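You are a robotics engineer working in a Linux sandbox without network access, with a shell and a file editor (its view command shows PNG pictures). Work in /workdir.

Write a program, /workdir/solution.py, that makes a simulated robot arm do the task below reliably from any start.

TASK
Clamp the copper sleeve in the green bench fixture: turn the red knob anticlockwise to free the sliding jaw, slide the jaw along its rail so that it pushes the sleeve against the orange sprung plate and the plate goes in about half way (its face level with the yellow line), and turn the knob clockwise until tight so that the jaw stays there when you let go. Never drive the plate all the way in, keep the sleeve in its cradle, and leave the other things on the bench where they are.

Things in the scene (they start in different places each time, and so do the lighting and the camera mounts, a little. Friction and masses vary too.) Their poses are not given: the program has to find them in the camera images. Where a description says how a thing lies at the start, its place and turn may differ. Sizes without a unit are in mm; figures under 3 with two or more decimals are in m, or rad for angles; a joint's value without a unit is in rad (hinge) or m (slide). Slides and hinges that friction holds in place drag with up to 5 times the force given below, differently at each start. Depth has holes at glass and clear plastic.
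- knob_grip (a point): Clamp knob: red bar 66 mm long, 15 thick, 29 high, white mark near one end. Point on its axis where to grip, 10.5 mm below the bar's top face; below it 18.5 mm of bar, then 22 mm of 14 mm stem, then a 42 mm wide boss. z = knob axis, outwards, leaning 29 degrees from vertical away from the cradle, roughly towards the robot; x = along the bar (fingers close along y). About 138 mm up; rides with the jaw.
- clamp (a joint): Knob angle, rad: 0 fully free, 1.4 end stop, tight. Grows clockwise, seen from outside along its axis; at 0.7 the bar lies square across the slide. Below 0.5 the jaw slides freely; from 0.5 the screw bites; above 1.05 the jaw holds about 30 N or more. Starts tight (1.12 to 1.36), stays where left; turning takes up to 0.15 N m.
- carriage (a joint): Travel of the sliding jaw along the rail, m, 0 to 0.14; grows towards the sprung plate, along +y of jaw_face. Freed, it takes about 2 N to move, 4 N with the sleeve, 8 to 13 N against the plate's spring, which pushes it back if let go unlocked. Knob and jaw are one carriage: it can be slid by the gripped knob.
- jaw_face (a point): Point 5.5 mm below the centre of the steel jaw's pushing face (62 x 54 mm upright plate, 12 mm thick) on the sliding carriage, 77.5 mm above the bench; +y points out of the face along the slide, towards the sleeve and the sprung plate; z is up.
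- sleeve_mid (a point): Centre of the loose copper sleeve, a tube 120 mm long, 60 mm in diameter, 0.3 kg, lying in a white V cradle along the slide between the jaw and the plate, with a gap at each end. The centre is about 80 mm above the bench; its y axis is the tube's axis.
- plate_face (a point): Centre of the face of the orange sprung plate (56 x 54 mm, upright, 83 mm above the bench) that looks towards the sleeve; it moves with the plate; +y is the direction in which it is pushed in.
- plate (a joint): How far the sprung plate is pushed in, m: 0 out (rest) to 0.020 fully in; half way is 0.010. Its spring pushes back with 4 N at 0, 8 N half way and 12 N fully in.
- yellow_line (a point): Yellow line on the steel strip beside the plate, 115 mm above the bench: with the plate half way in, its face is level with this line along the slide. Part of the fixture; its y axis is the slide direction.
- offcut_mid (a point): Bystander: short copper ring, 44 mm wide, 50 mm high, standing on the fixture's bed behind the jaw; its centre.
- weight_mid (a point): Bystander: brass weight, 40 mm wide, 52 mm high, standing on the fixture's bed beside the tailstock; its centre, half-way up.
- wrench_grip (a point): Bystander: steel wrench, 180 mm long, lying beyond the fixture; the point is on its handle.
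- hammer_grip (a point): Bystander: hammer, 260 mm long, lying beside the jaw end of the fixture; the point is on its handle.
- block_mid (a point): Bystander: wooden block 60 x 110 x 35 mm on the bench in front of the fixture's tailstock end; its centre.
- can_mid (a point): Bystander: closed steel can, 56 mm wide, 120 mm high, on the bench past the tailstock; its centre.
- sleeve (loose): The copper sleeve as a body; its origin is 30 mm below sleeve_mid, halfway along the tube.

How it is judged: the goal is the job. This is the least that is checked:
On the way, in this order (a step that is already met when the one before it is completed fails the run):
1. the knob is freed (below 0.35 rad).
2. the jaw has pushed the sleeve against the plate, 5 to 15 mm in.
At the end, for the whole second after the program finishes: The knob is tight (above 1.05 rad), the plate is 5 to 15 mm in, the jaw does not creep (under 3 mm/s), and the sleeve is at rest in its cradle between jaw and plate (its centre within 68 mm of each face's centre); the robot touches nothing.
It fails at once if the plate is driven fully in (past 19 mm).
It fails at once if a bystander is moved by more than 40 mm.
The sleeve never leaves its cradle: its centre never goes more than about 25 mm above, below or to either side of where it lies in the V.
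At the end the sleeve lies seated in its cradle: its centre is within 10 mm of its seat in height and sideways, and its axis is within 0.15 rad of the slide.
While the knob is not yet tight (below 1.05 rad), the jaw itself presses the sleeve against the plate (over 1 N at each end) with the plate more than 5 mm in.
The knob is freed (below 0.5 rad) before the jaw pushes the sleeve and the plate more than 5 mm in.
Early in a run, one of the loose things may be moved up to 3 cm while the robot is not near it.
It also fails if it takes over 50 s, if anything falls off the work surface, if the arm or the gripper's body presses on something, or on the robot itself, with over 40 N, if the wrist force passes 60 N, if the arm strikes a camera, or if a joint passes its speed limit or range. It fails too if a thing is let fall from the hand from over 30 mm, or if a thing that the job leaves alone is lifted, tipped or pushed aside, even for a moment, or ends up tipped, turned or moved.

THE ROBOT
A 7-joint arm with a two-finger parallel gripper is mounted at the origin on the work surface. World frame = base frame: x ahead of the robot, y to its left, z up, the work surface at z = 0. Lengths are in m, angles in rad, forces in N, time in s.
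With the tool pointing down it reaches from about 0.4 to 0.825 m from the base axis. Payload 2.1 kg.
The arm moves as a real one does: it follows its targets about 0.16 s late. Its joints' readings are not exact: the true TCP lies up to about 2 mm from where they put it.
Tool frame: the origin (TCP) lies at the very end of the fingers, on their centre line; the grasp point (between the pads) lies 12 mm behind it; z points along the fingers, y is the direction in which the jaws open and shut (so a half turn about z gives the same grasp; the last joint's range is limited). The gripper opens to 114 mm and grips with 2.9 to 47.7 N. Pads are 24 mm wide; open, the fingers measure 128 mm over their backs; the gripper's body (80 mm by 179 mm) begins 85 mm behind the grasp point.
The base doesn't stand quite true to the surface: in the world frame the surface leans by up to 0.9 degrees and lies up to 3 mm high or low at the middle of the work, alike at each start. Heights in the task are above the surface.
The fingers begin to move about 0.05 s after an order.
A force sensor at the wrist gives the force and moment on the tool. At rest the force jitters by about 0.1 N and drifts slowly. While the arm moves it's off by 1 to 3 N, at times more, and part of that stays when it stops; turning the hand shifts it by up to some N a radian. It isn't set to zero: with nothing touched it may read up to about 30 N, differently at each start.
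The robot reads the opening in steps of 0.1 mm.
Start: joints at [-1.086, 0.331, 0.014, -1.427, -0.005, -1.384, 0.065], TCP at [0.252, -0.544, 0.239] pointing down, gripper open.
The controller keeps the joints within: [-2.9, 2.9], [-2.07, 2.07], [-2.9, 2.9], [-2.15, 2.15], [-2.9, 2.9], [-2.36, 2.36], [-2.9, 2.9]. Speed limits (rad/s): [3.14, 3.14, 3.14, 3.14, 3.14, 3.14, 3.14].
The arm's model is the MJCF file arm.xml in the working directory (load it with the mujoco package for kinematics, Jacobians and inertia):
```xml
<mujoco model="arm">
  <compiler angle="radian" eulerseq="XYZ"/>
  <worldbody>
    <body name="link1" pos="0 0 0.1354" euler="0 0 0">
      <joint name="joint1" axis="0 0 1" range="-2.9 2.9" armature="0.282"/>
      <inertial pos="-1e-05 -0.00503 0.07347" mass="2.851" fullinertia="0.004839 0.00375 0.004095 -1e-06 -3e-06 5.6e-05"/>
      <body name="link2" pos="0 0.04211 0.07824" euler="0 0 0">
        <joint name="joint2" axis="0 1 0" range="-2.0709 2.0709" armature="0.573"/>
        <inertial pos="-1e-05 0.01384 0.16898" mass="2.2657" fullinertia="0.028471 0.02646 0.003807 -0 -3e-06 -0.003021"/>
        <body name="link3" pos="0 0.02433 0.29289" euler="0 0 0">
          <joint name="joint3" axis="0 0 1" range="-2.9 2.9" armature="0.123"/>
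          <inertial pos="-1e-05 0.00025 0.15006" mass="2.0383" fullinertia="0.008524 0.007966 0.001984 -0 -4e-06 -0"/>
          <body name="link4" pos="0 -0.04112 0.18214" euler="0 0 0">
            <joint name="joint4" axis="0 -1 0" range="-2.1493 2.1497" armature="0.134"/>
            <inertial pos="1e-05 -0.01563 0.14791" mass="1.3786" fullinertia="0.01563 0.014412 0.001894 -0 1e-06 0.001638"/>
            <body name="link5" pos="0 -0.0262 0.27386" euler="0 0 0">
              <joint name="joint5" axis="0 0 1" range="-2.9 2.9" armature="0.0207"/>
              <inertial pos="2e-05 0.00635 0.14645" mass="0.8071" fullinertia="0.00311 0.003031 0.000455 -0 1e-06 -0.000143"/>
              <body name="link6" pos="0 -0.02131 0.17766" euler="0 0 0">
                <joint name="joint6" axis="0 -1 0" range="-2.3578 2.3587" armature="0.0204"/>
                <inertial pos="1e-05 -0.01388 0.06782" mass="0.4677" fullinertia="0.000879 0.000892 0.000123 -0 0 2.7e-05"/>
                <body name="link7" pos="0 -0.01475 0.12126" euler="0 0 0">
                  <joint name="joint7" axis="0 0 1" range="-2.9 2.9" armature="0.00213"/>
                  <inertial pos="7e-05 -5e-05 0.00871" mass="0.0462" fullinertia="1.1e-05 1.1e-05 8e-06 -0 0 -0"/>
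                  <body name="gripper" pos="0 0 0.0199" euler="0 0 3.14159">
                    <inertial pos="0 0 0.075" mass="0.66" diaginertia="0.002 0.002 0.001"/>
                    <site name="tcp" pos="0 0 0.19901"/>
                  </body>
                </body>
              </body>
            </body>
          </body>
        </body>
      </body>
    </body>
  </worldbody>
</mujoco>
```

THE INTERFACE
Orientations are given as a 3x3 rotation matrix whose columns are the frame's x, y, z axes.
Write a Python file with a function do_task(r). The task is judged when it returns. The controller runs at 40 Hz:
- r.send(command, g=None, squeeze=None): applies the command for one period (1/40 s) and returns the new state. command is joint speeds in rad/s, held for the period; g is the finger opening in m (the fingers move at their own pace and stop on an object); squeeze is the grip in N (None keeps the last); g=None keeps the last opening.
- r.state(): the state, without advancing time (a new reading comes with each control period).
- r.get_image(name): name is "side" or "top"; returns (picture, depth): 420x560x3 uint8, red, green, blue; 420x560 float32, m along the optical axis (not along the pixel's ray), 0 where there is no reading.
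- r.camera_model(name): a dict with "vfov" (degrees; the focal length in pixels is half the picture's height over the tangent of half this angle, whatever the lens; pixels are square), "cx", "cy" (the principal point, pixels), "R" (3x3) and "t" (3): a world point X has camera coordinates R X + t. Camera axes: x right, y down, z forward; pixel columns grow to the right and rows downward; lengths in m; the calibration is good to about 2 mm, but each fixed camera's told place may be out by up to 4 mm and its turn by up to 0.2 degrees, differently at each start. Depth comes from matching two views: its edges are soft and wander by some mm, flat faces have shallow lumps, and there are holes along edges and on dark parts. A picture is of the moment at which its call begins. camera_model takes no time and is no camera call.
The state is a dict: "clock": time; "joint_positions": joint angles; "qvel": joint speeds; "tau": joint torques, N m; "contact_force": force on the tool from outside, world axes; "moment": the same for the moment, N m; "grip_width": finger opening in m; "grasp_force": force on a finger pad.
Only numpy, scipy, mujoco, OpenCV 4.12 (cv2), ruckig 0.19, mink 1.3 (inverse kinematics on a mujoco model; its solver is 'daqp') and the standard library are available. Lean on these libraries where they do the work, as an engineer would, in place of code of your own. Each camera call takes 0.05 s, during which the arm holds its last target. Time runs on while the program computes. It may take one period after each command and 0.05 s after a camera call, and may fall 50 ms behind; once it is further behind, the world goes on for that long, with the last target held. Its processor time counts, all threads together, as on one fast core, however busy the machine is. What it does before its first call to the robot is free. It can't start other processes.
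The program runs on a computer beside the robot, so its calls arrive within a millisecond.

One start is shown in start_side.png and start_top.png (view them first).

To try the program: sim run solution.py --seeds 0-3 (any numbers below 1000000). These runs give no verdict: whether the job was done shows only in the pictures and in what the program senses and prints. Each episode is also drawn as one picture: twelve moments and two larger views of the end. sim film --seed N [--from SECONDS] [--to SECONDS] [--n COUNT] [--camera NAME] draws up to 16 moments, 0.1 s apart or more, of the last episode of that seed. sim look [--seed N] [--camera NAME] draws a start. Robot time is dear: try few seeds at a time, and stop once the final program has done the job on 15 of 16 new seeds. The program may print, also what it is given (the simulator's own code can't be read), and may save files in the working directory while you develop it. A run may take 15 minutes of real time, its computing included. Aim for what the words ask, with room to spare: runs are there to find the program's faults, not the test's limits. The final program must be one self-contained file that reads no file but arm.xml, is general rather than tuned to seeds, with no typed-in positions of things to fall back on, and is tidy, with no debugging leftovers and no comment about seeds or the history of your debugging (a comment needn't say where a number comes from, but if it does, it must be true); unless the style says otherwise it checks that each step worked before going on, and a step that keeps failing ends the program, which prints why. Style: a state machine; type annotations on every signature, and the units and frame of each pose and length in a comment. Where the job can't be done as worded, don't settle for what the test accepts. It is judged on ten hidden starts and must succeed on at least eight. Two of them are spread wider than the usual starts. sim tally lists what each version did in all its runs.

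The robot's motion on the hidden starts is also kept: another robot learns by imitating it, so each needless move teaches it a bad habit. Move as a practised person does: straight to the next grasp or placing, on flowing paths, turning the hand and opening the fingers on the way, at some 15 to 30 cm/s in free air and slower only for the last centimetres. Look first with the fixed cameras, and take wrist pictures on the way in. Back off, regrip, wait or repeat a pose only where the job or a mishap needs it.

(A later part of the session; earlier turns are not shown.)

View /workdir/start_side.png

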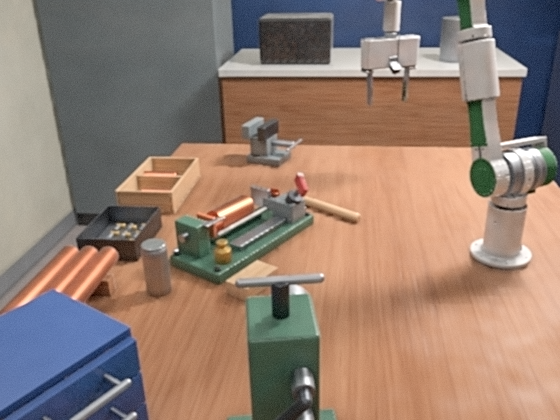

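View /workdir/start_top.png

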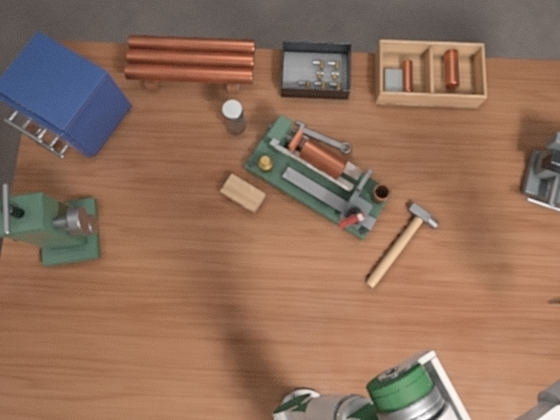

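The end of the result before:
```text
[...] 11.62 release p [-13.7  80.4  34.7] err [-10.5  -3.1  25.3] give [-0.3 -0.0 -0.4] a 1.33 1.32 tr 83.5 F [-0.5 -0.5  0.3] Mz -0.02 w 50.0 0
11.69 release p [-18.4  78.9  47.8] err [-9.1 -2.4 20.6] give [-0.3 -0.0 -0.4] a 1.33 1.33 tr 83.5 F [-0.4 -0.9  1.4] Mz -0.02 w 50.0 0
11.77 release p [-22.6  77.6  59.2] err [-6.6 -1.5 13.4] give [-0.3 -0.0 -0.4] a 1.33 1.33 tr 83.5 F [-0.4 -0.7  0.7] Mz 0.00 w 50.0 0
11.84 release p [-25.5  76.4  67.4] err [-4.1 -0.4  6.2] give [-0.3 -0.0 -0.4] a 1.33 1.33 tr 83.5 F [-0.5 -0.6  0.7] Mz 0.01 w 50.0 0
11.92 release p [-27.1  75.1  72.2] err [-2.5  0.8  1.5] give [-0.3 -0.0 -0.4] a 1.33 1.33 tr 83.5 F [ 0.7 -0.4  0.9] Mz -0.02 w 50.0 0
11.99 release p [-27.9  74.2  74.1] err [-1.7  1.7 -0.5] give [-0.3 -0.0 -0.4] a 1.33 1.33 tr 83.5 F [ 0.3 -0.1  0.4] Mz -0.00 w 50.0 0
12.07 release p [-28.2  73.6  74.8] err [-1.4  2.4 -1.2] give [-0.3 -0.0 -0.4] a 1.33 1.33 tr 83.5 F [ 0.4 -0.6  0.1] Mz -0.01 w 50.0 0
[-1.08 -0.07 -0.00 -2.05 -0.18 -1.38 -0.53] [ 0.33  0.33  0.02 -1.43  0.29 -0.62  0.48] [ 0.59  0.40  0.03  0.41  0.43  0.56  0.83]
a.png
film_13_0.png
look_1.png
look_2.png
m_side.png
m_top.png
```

View /workdir/pics/film_13_0.png

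```bash
cd /workdir; cat > j.py <<'E'
import pickle,sys,numpy as np
np.set_printoptions(precision=1,suppress=True,linewidth=220,floatmode='fixed',sign=' ')
d=pickle.load(open(sys.argv[1],'rb'))
for i,l in enumerate(d['log']):
    if i%8==0: print('%.2f %-7s'%(l['clock'],l['ph']),'e mrad',(l['qt']-l['joint_positions'])*1e3,'v',l['v']*1e2,'tau',l['tau'])
E
python j.py $(ls -t logs/*|head -1)
```

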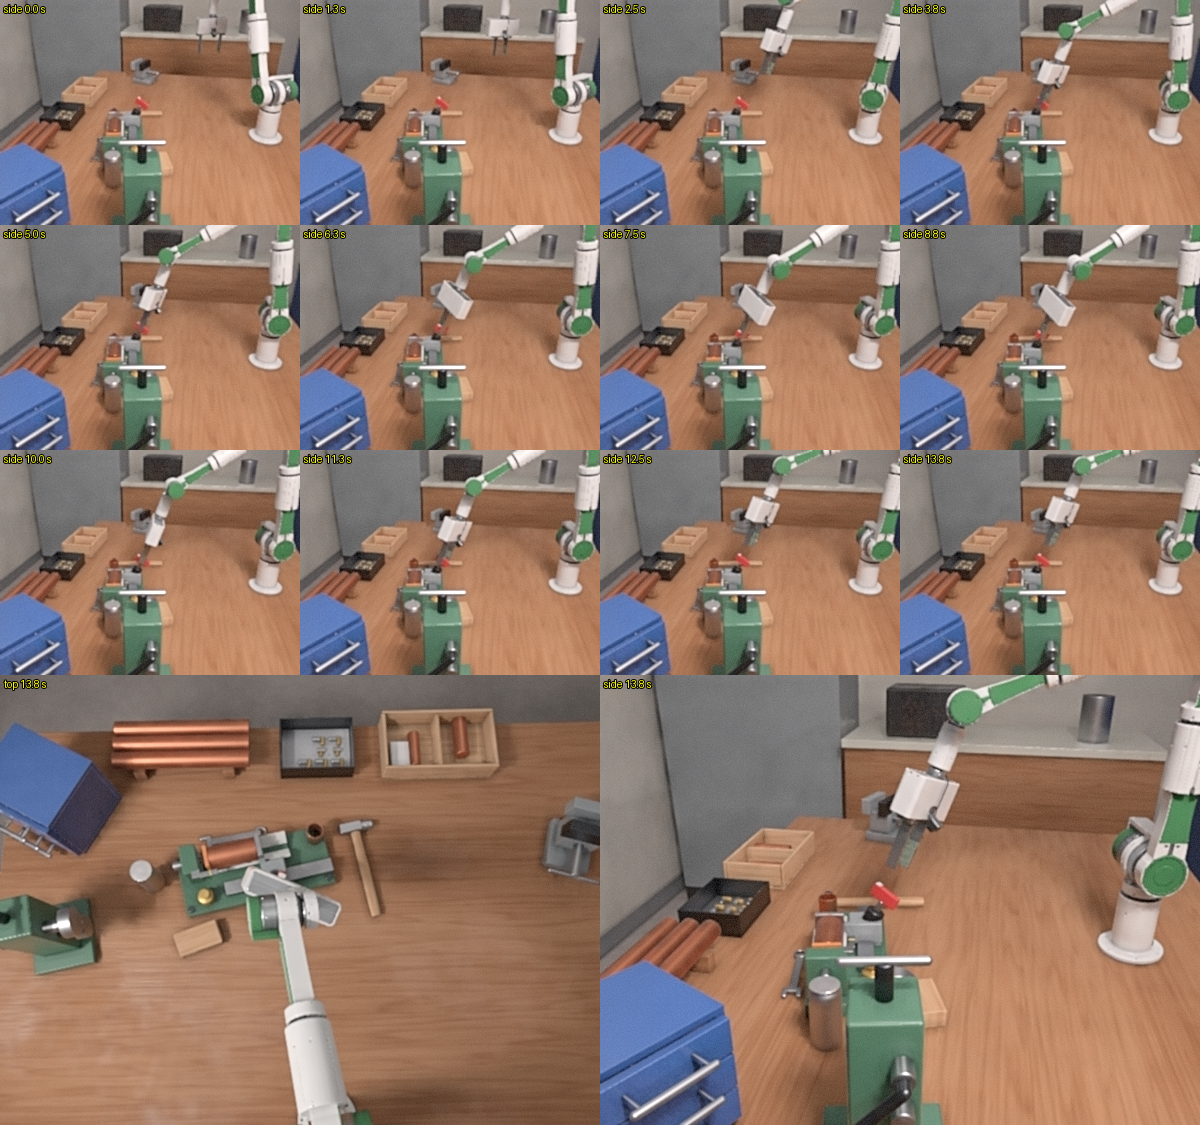

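```text
0.39 reach   e mrad [ 0.6  0.1 -0.8  0.1  0.3  0.1 -0.2] v [ 2.6  0.5 -3.4  0.5  1.1 -0.0 -0.8] tau [ -0.2 -23.6  -1.0  10.1  -0.4  -0.3   0.0]
0.59 reach   e mrad [10.8 -6.1 -3.4 -8.3  3.0  2.0  5.9] v [ 10.9  -8.5  -2.3 -10.8   1.0   2.4   8.2] tau [  1.4 -24.4  -1.6  10.1  -0.6  -0.1   0.0]
0.79 reach   e mrad [ 35.1 -26.5   1.4 -37.7   7.9   7.5  23.4] v [ 26.6 -23.9  -1.5 -29.2   3.5   6.7  19.0] tau [  2.4 -24.2  -0.9   8.1  -0.1   0.2   0.1]
0.99 reach   e mrad [ 55.6 -47.0   1.2 -60.3  15.6  14.4  28.6] v [ 40.3 -35.5  -0.9 -41.2  10.4  11.4  16.7] tau [  1.7 -23.0  -1.3   8.0  -0.0   0.2   0.1]
1.19 reach   e mrad [ 64.5 -52.8   1.6 -64.9  25.1  19.8  14.7] v [ 42.8 -34.8  -0.5 -38.4  15.9  13.9   4.8] tau [  1.3 -20.2  -1.4   8.0  -0.1   0.3   0.0]
1.39 reach   e mrad [ 64.6 -49.0   1.9 -59.4  31.7  30.9  -0.5] v [ 44.5 -31.6  -0.3 -33.9  19.2  16.4  -3.8] tau [  1.2 -17.6  -1.2   8.1  -0.0   0.4   0.1]
1.59 reach   e mrad [ 67.9 -42.8   2.0 -52.5  35.4  34.9 -11.2] v [ 47.0 -27.2  -0.2 -29.3  20.8  19.4  -8.3] tau [  1.1 -15.6  -1.2   8.1   0.0   0.3  -0.0]
1.79 reach   e mrad [ 72.2 -34.5   2.3 -45.4  36.5  40.2 -14.7] v [ 50.0 -21.3  -0.1 -24.7  20.5  23.1  -8.9] tau [  1.1 -13.8  -1.1   8.2   0.1   0.4  -0.1]
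1.99 reach   e mrad [ 77.2 -24.1   2.5 -38.0  34.6  46.5 -10.7] v [ 53.4 -14.0   0.0 -19.8  18.2  27.4  -5.7] tau [  1.2 -12.4  -0.9   8.2   0.1   0.5  -0.1]
2.19 reach   e mrad [ 82.4 -11.3   2.7 -30.4  29.6  53.7   1.9] v [ 56.7  -5.1   0.1 -14.7  14.0  32.2   1.0] tau [  1.2 -11.4  -0.9   8.3   0.2   0.6  -0.0]
2.39 reach   e mrad [ 86.4   3.9   2.9 -22.4  21.6  61.7  15.8] v [58.7  5.5  0.1 -9.5  7.9 37.5 10.8] tau [  1.2 -10.9  -0.7   8.3   0.2   0.6   0.1]
2.59 reach   e mrad [ 87.1  25.6   3.5 -15.3  11.7  71.2  31.7] v [57.6 19.1  0.1 -5.3  1.2 44.4 21.4] tau [ 1.2 -4.5 -0.7  8.2  0.2  0.7  0.1]
2.79 reach   e mrad [ 75.9  51.6   3.3 -13.1   5.3  86.1  39.3] v [43.0 37.2 -0.1 -6.5  0.3 55.7 19.0] tau [ 1.1 -4.9 -0.7  8.0  0.2  0.8  0.1]
2.99 reach   e mrad [ 34.4  62.1   2.3 -16.1  10.8  83.2  16.9] v [12.1 32.7 -0.3 -7.0  6.1 41.1 -0.9] tau [ 0.6 -7.3 -1.0  7.8  0.1  0.7  0.0]
3.19 reach   e mrad [  8.4  39.3   1.7 -10.5  12.6  49.7   2.2] v [ 3.2 13.1 -0.3 -2.2  3.8 15.4 -2.9] tau [  0.9 -10.1  -1.5   7.9   0.1   0.8  -0.0]
3.39 reach   e mrad [ 1.0 11.2  2.2 -5.3  7.0 13.6  1.7] v [ 0.3  0.2 -0.2  0.0  0.1  0.2 -0.1] tau [  1.1 -10.7  -1.5   7.7   0.2   0.8  -0.1]
3.59 grip    e mrad [ 0.9  2.2  3.2 -4.5  5.0  2.7  1.9] v [ 0.1  0.0 -0.2  0.0  0.0 -0.0 -0.0] tau [  0.7 -10.0  -1.4   7.4   0.2   0.8  -0.0]
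3.79 grip    e mrad [ 1.1  0.6  3.3 -4.4  4.7  0.9  1.9] v [ 0.1  0.0 -0.1  0.0  0.0 -0.0 -0.0] tau [ 0.4 -9.9 -1.4  7.4  0.2  0.8  0.0]
3.99 grip    e mrad [ 1.6  0.3  3.7 -4.1  6.3  1.0 -6.3] v [ 0.1  0.0 -0.1  0.0  0.0 -0.0 -0.0] tau [ 0.4 -9.5 -1.1  7.6  0.3  0.9 -0.1]
4.19 grip    e mrad [ 1.9  0.3  3.7 -4.0  5.4  1.0 -2.7] v [ 0.0  0.0 -0.0  0.0  0.0 -0.0 -0.0] tau [ 0.7 -9.1 -1.0  7.7  0.2  1.1 -0.2]
4.39 grip    e mrad [ 1.9  0.2  3.7 -4.0  5.4  0.9 -0.6] v [ 0.0 -0.1 -0.0  0.0 -0.0 -0.1  0.0] tau [ 1.1 -9.1 -0.8  7.8  0.2  1.2 -0.2]
4.59 free    e mrad [ 2.0 -0.0  3.6 -4.0  5.1  0.7 -0.1] v [ 0.3 -0.1 -0.0  0.1 -0.9 -0.2 -1.9] tau [ 1.5 -9.1 -0.8  8.0  0.3  1.3 -0.1]
4.79 free    e mrad [ 10.7   0.1   3.7  -2.3 -19.1  -1.3 -47.0] v [  9.8   0.1   0.1   1.4 -26.8  -1.2 -56.3] tau [ 1.4 -9.1 -0.6  8.7 -0.2  1.2 -0.2]
4.99 free    e mrad [  23.7   -1.1    4.0   -2.7  -55.3   -1.1 -113.6] v [ 15.3  -1.6   0.1  -1.3 -40.3   2.1 -82.8] tau [ 1.3 -9.9 -0.5  9.4 -0.4  0.6 -0.2]
5.19 free    e mrad [  25.0   -5.8    4.2  -10.5  -61.3    7.4 -125.2] v [ 15.3  -3.4   0.1  -5.7 -40.2   7.2 -82.8] tau [  1.2 -14.3  -0.4   6.7  -0.4   1.2  -0.2]
5.39 free    e mrad [  23.3   -9.5    4.3  -17.9  -62.0   15.7 -126.4] v [ 14.6  -4.6   0.0  -9.7 -40.0  12.2 -83.2] tau [  1.3 -15.4  -0.3   7.0  -0.5   1.3  -0.2]
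5.59 free    e mrad [  18.4  -10.8    4.1  -20.9  -54.9   18.9 -110.3] v [  8.8  -3.8  -0.0  -8.7 -26.0  10.9 -55.6] tau [  0.7 -15.6  -0.3   7.1  -0.9   1.2  -0.2]
5.79 free    e mrad [  5.4  -6.6   4.0 -10.6 -17.2   5.8 -31.9] v [ 0.3 -0.1 -0.1 -0.2 -0.7  0.3 -1.7] tau [  0.9 -15.9  -0.3   7.3  -0.7   1.0  -0.1]
5.99 free    e mrad [ 0.7 -4.0  3.6 -4.9 -0.5 -1.5  4.4] v [-0.0  0.1 -0.1 -0.0  0.1  0.2 -0.1] tau [  0.7 -18.9  -0.2   7.8  -0.9   0.5  -0.0]
6.19 slide   e mrad [ 7.8 -3.0  3.0 -5.0 -1.7 -1.9 15.0] v [10.3 -0.6 -0.0 -2.1 -6.6  0.9 15.0] tau [  0.8 -21.3  -0.6   8.5  -1.0   0.1   0.1]
6.39 slide   e mrad [ 29.8  -4.3   4.5  -8.1 -10.2  -2.5  41.7] v [ 18.3  -1.3   0.0  -3.0 -11.6   0.3  26.5] tau [  2.3 -21.1  -0.6   8.2  -0.5   0.3   0.1]
6.59 slide   e mrad [ 34.5  -3.5   9.7  -8.3 -11.3  -3.2  47.0] v [ 18.3  -0.9   0.0  -2.4 -11.5  -0.3  26.5] tau [  2.5 -19.7  -0.3   7.6  -0.4   0.3   0.2]
6.79 slide   e mrad [ 35.0  -2.0   9.9  -7.7 -11.2  -1.9  46.8] v [ 18.3  -0.8   0.0  -1.7 -11.2  -1.2  26.2] tau [  2.9 -18.1   0.2   7.5  -0.3   0.1   0.2]
6.99 slide   e mrad [ 31.9  -0.5   9.3  -6.3 -10.6  -1.6  41.6] v [16.1 -0.3  0.0 -0.8 -9.6 -1.6 22.8] tau [  3.2 -16.9   2.3   7.5  -0.2   0.4   0.2]
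7.19 slide   e mrad [12.7  0.6  6.9 -4.5  4.3  1.1 15.3] v [ 0.5  0.0 -0.1 -0.0 -0.3 -0.1  0.6] tau [  3.4 -15.9   2.7   7.7  -0.2   0.8   0.1]
7.39 slide   e mrad [ 2.5  0.7  4.9 -4.5  6.9  2.4  2.4] v [ 0.1 -0.3 -0.0 -0.3  0.0 -0.1  0.0] tau [  3.7 -14.9   3.1   7.7  -0.1   1.3   0.1]
7.64 slide   e mrad [ 2.5  0.3  4.9 -4.5  7.4  1.8  2.0] v [ 1.8 -0.2 -0.0 -0.2 -1.1 -0.2  2.6] tau [  4.0 -15.5   3.1   7.7  -0.0   1.2   0.1]
7.84 slide   e mrad [ 9.2  0.2  5.3 -4.5  6.4  0.8  9.2] v [ 4.6  0.0 -0.0 -0.1 -2.7 -0.5  6.4] tau [  5.8 -15.8   3.1   7.8   0.4   1.0   0.1]
8.04 slide   e mrad [ 7.7  0.2  5.5 -4.1  9.5  0.8  5.1] v [ 0.0  0.0 -0.0  0.0  0.0  0.0 -0.0] tau [  6.4 -15.8   3.2   7.9   0.6   0.9   0.1]
8.24 slide   e mrad [ 5.7  0.2  5.7 -4.0 11.1  1.0  1.8] v [ 0.0  0.0 -0.0  0.0  0.0  0.0 -0.0] tau [  6.6 -15.8   3.3   7.9   0.6   0.9   0.1]
8.49 slide   e mrad [ 7.9  0.2  5.8 -4.0  9.9  0.7  4.9] v [ 4.2  0.0  0.0 -0.1 -2.4 -0.5  5.8] tau [  6.6 -15.8   3.3   7.9   0.6   0.9   0.1]
8.69 slide   e mrad [12.5  0.3  6.4 -3.9  8.2 -0.1 10.9] v [ 4.5  0.1  0.0 -0.1 -2.6 -0.5  6.3] tau [  7.1 -15.6   3.6   8.0   0.7   0.9   0.2]
8.89 slide   e mrad [ 8.0  0.4  6.8 -3.7 11.4  0.5  4.4] v [ 0.0  0.1 -0.0 -0.1 -0.0  0.2  0.1] tau [  7.3 -15.3   3.8   8.1   0.8   0.8   0.1]
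9.09 slide   e mrad [ 6.9  0.6  7.1 -3.7 12.4  0.8  2.6] v [ 0.0  0.1 -0.0 -0.1 -0.1  0.2  0.1] tau [  7.5 -15.1   3.9   8.1   0.8   0.9   0.2]
9.34 tighten e mrad [ 3.1  1.7  7.0 -0.8 24.3 -1.8 23.1] v [-5.3  1.4 -0.1  4.2 16.8 -3.9 30.6] tau [  6.3 -14.3   3.9   8.5   1.4   0.9   0.2]
9.54 tighten e mrad [-13.7   6.1   6.9  10.8  67.3 -13.6  97.9] v [-14.6   2.8  -0.1   8.6  43.0  -7.0  78.7] tau [  3.6 -10.4   3.9  11.0   1.9  -0.1   0.3]
9.74 tighten e mrad [-20.2   6.3   6.9   9.3  82.1 -10.7 124.6] v [-15.3   1.2  -0.1   4.7  42.8  -2.5  79.9] tau [  3.8 -10.2   4.0  10.7   2.1  -0.0   0.3]
9.94 tighten e mrad [-20.9   4.1   7.5   3.1  83.2  -3.7 128.2] v [-15.2  -0.7  -0.1   0.5  41.9   2.1  80.9] tau [ 4.0 -9.6  4.2 10.7  2.3  0.0  0.3]
10.14 tighten e mrad [-19.5   1.0   8.1  -4.2  81.4   4.7 127.5] v [-13.2  -2.2  -0.0  -3.2  37.5   6.1  76.2] tau [  4.1 -12.7   4.6   9.6   2.5   0.6   0.3]
10.34 tighten e mrad [-8.2 -1.2  9.2 -7.9 51.5  7.2 70.6] v [-2.8 -1.2  0.1 -1.4  8.0  1.6 17.2] tau [  4.3 -14.7   5.0   7.6   2.6   1.4   0.2]
10.54 tighten e mrad [ 1.4 -0.0  9.5 -4.9 23.8  1.3 12.9] v [-0.1 -0.3  0.1 -0.1 -0.1 -0.2  0.1] tau [  4.2 -15.4   5.1   7.9   2.6   1.2   0.2]
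10.74 tighten e mrad [ 2.7  0.0  9.6 -4.2 19.6 -0.2  4.2] v [-0.1 -0.1  0.1 -0.0 -0.0 -0.1  0.0] tau [  4.2 -16.0   5.2   7.9   2.6   1.0   0.2]
10.99 release e mrad [ 0.4  0.1  2.6 -4.2  5.6 -0.9  0.6] v [-0.0 -0.0  0.0 -0.0 -0.0  0.0  0.0] tau [  1.5 -16.1   0.8   7.9   0.2   0.8   0.1]
11.19 release e mrad [-4.8 -1.6 -6.7 -4.0 -1.7 -2.7  0.9] v [-0.6 -4.4  0.0  0.6 -0.9 -5.0  0.7] tau [  1.3 -15.6   0.1   7.9  -0.1   0.4  -0.0]
11.39 release e mrad [ -9.5 -31.7  -5.1   2.7  -5.0 -36.6   6.0] v [ -4.6 -31.6  -0.1   6.2  -5.9 -37.9   4.7] tau [ -1.6 -18.2  -1.6  10.3  -0.4   0.3   0.1]
11.59 release e mrad [-10.0 -49.0  -0.0  13.4  -5.4 -62.8   7.3] v [ -5.0 -29.4  -0.0  10.0  -4.4 -39.6   3.2] tau [ -1.4 -15.4  -1.1  12.1  -0.4   0.3   0.1]
11.79 release e mrad [ -5.7 -20.3   0.7   7.0  -0.5 -30.5   3.5] v [-0.8 -4.1  0.0  1.7 -0.5 -5.8  0.4] tau [ -1.5 -11.5  -0.9  12.0  -0.3   0.3   0.1]
11.99 release e mrad [-0.8 -1.6  2.1 -1.6  3.4 -3.5  1.4] v [-0.0 -0.0  0.0 -0.0  0.0 -0.0 -0.0] tau [ -1.4 -12.3  -0.9  12.3  -0.4   0.3   0.0]
```

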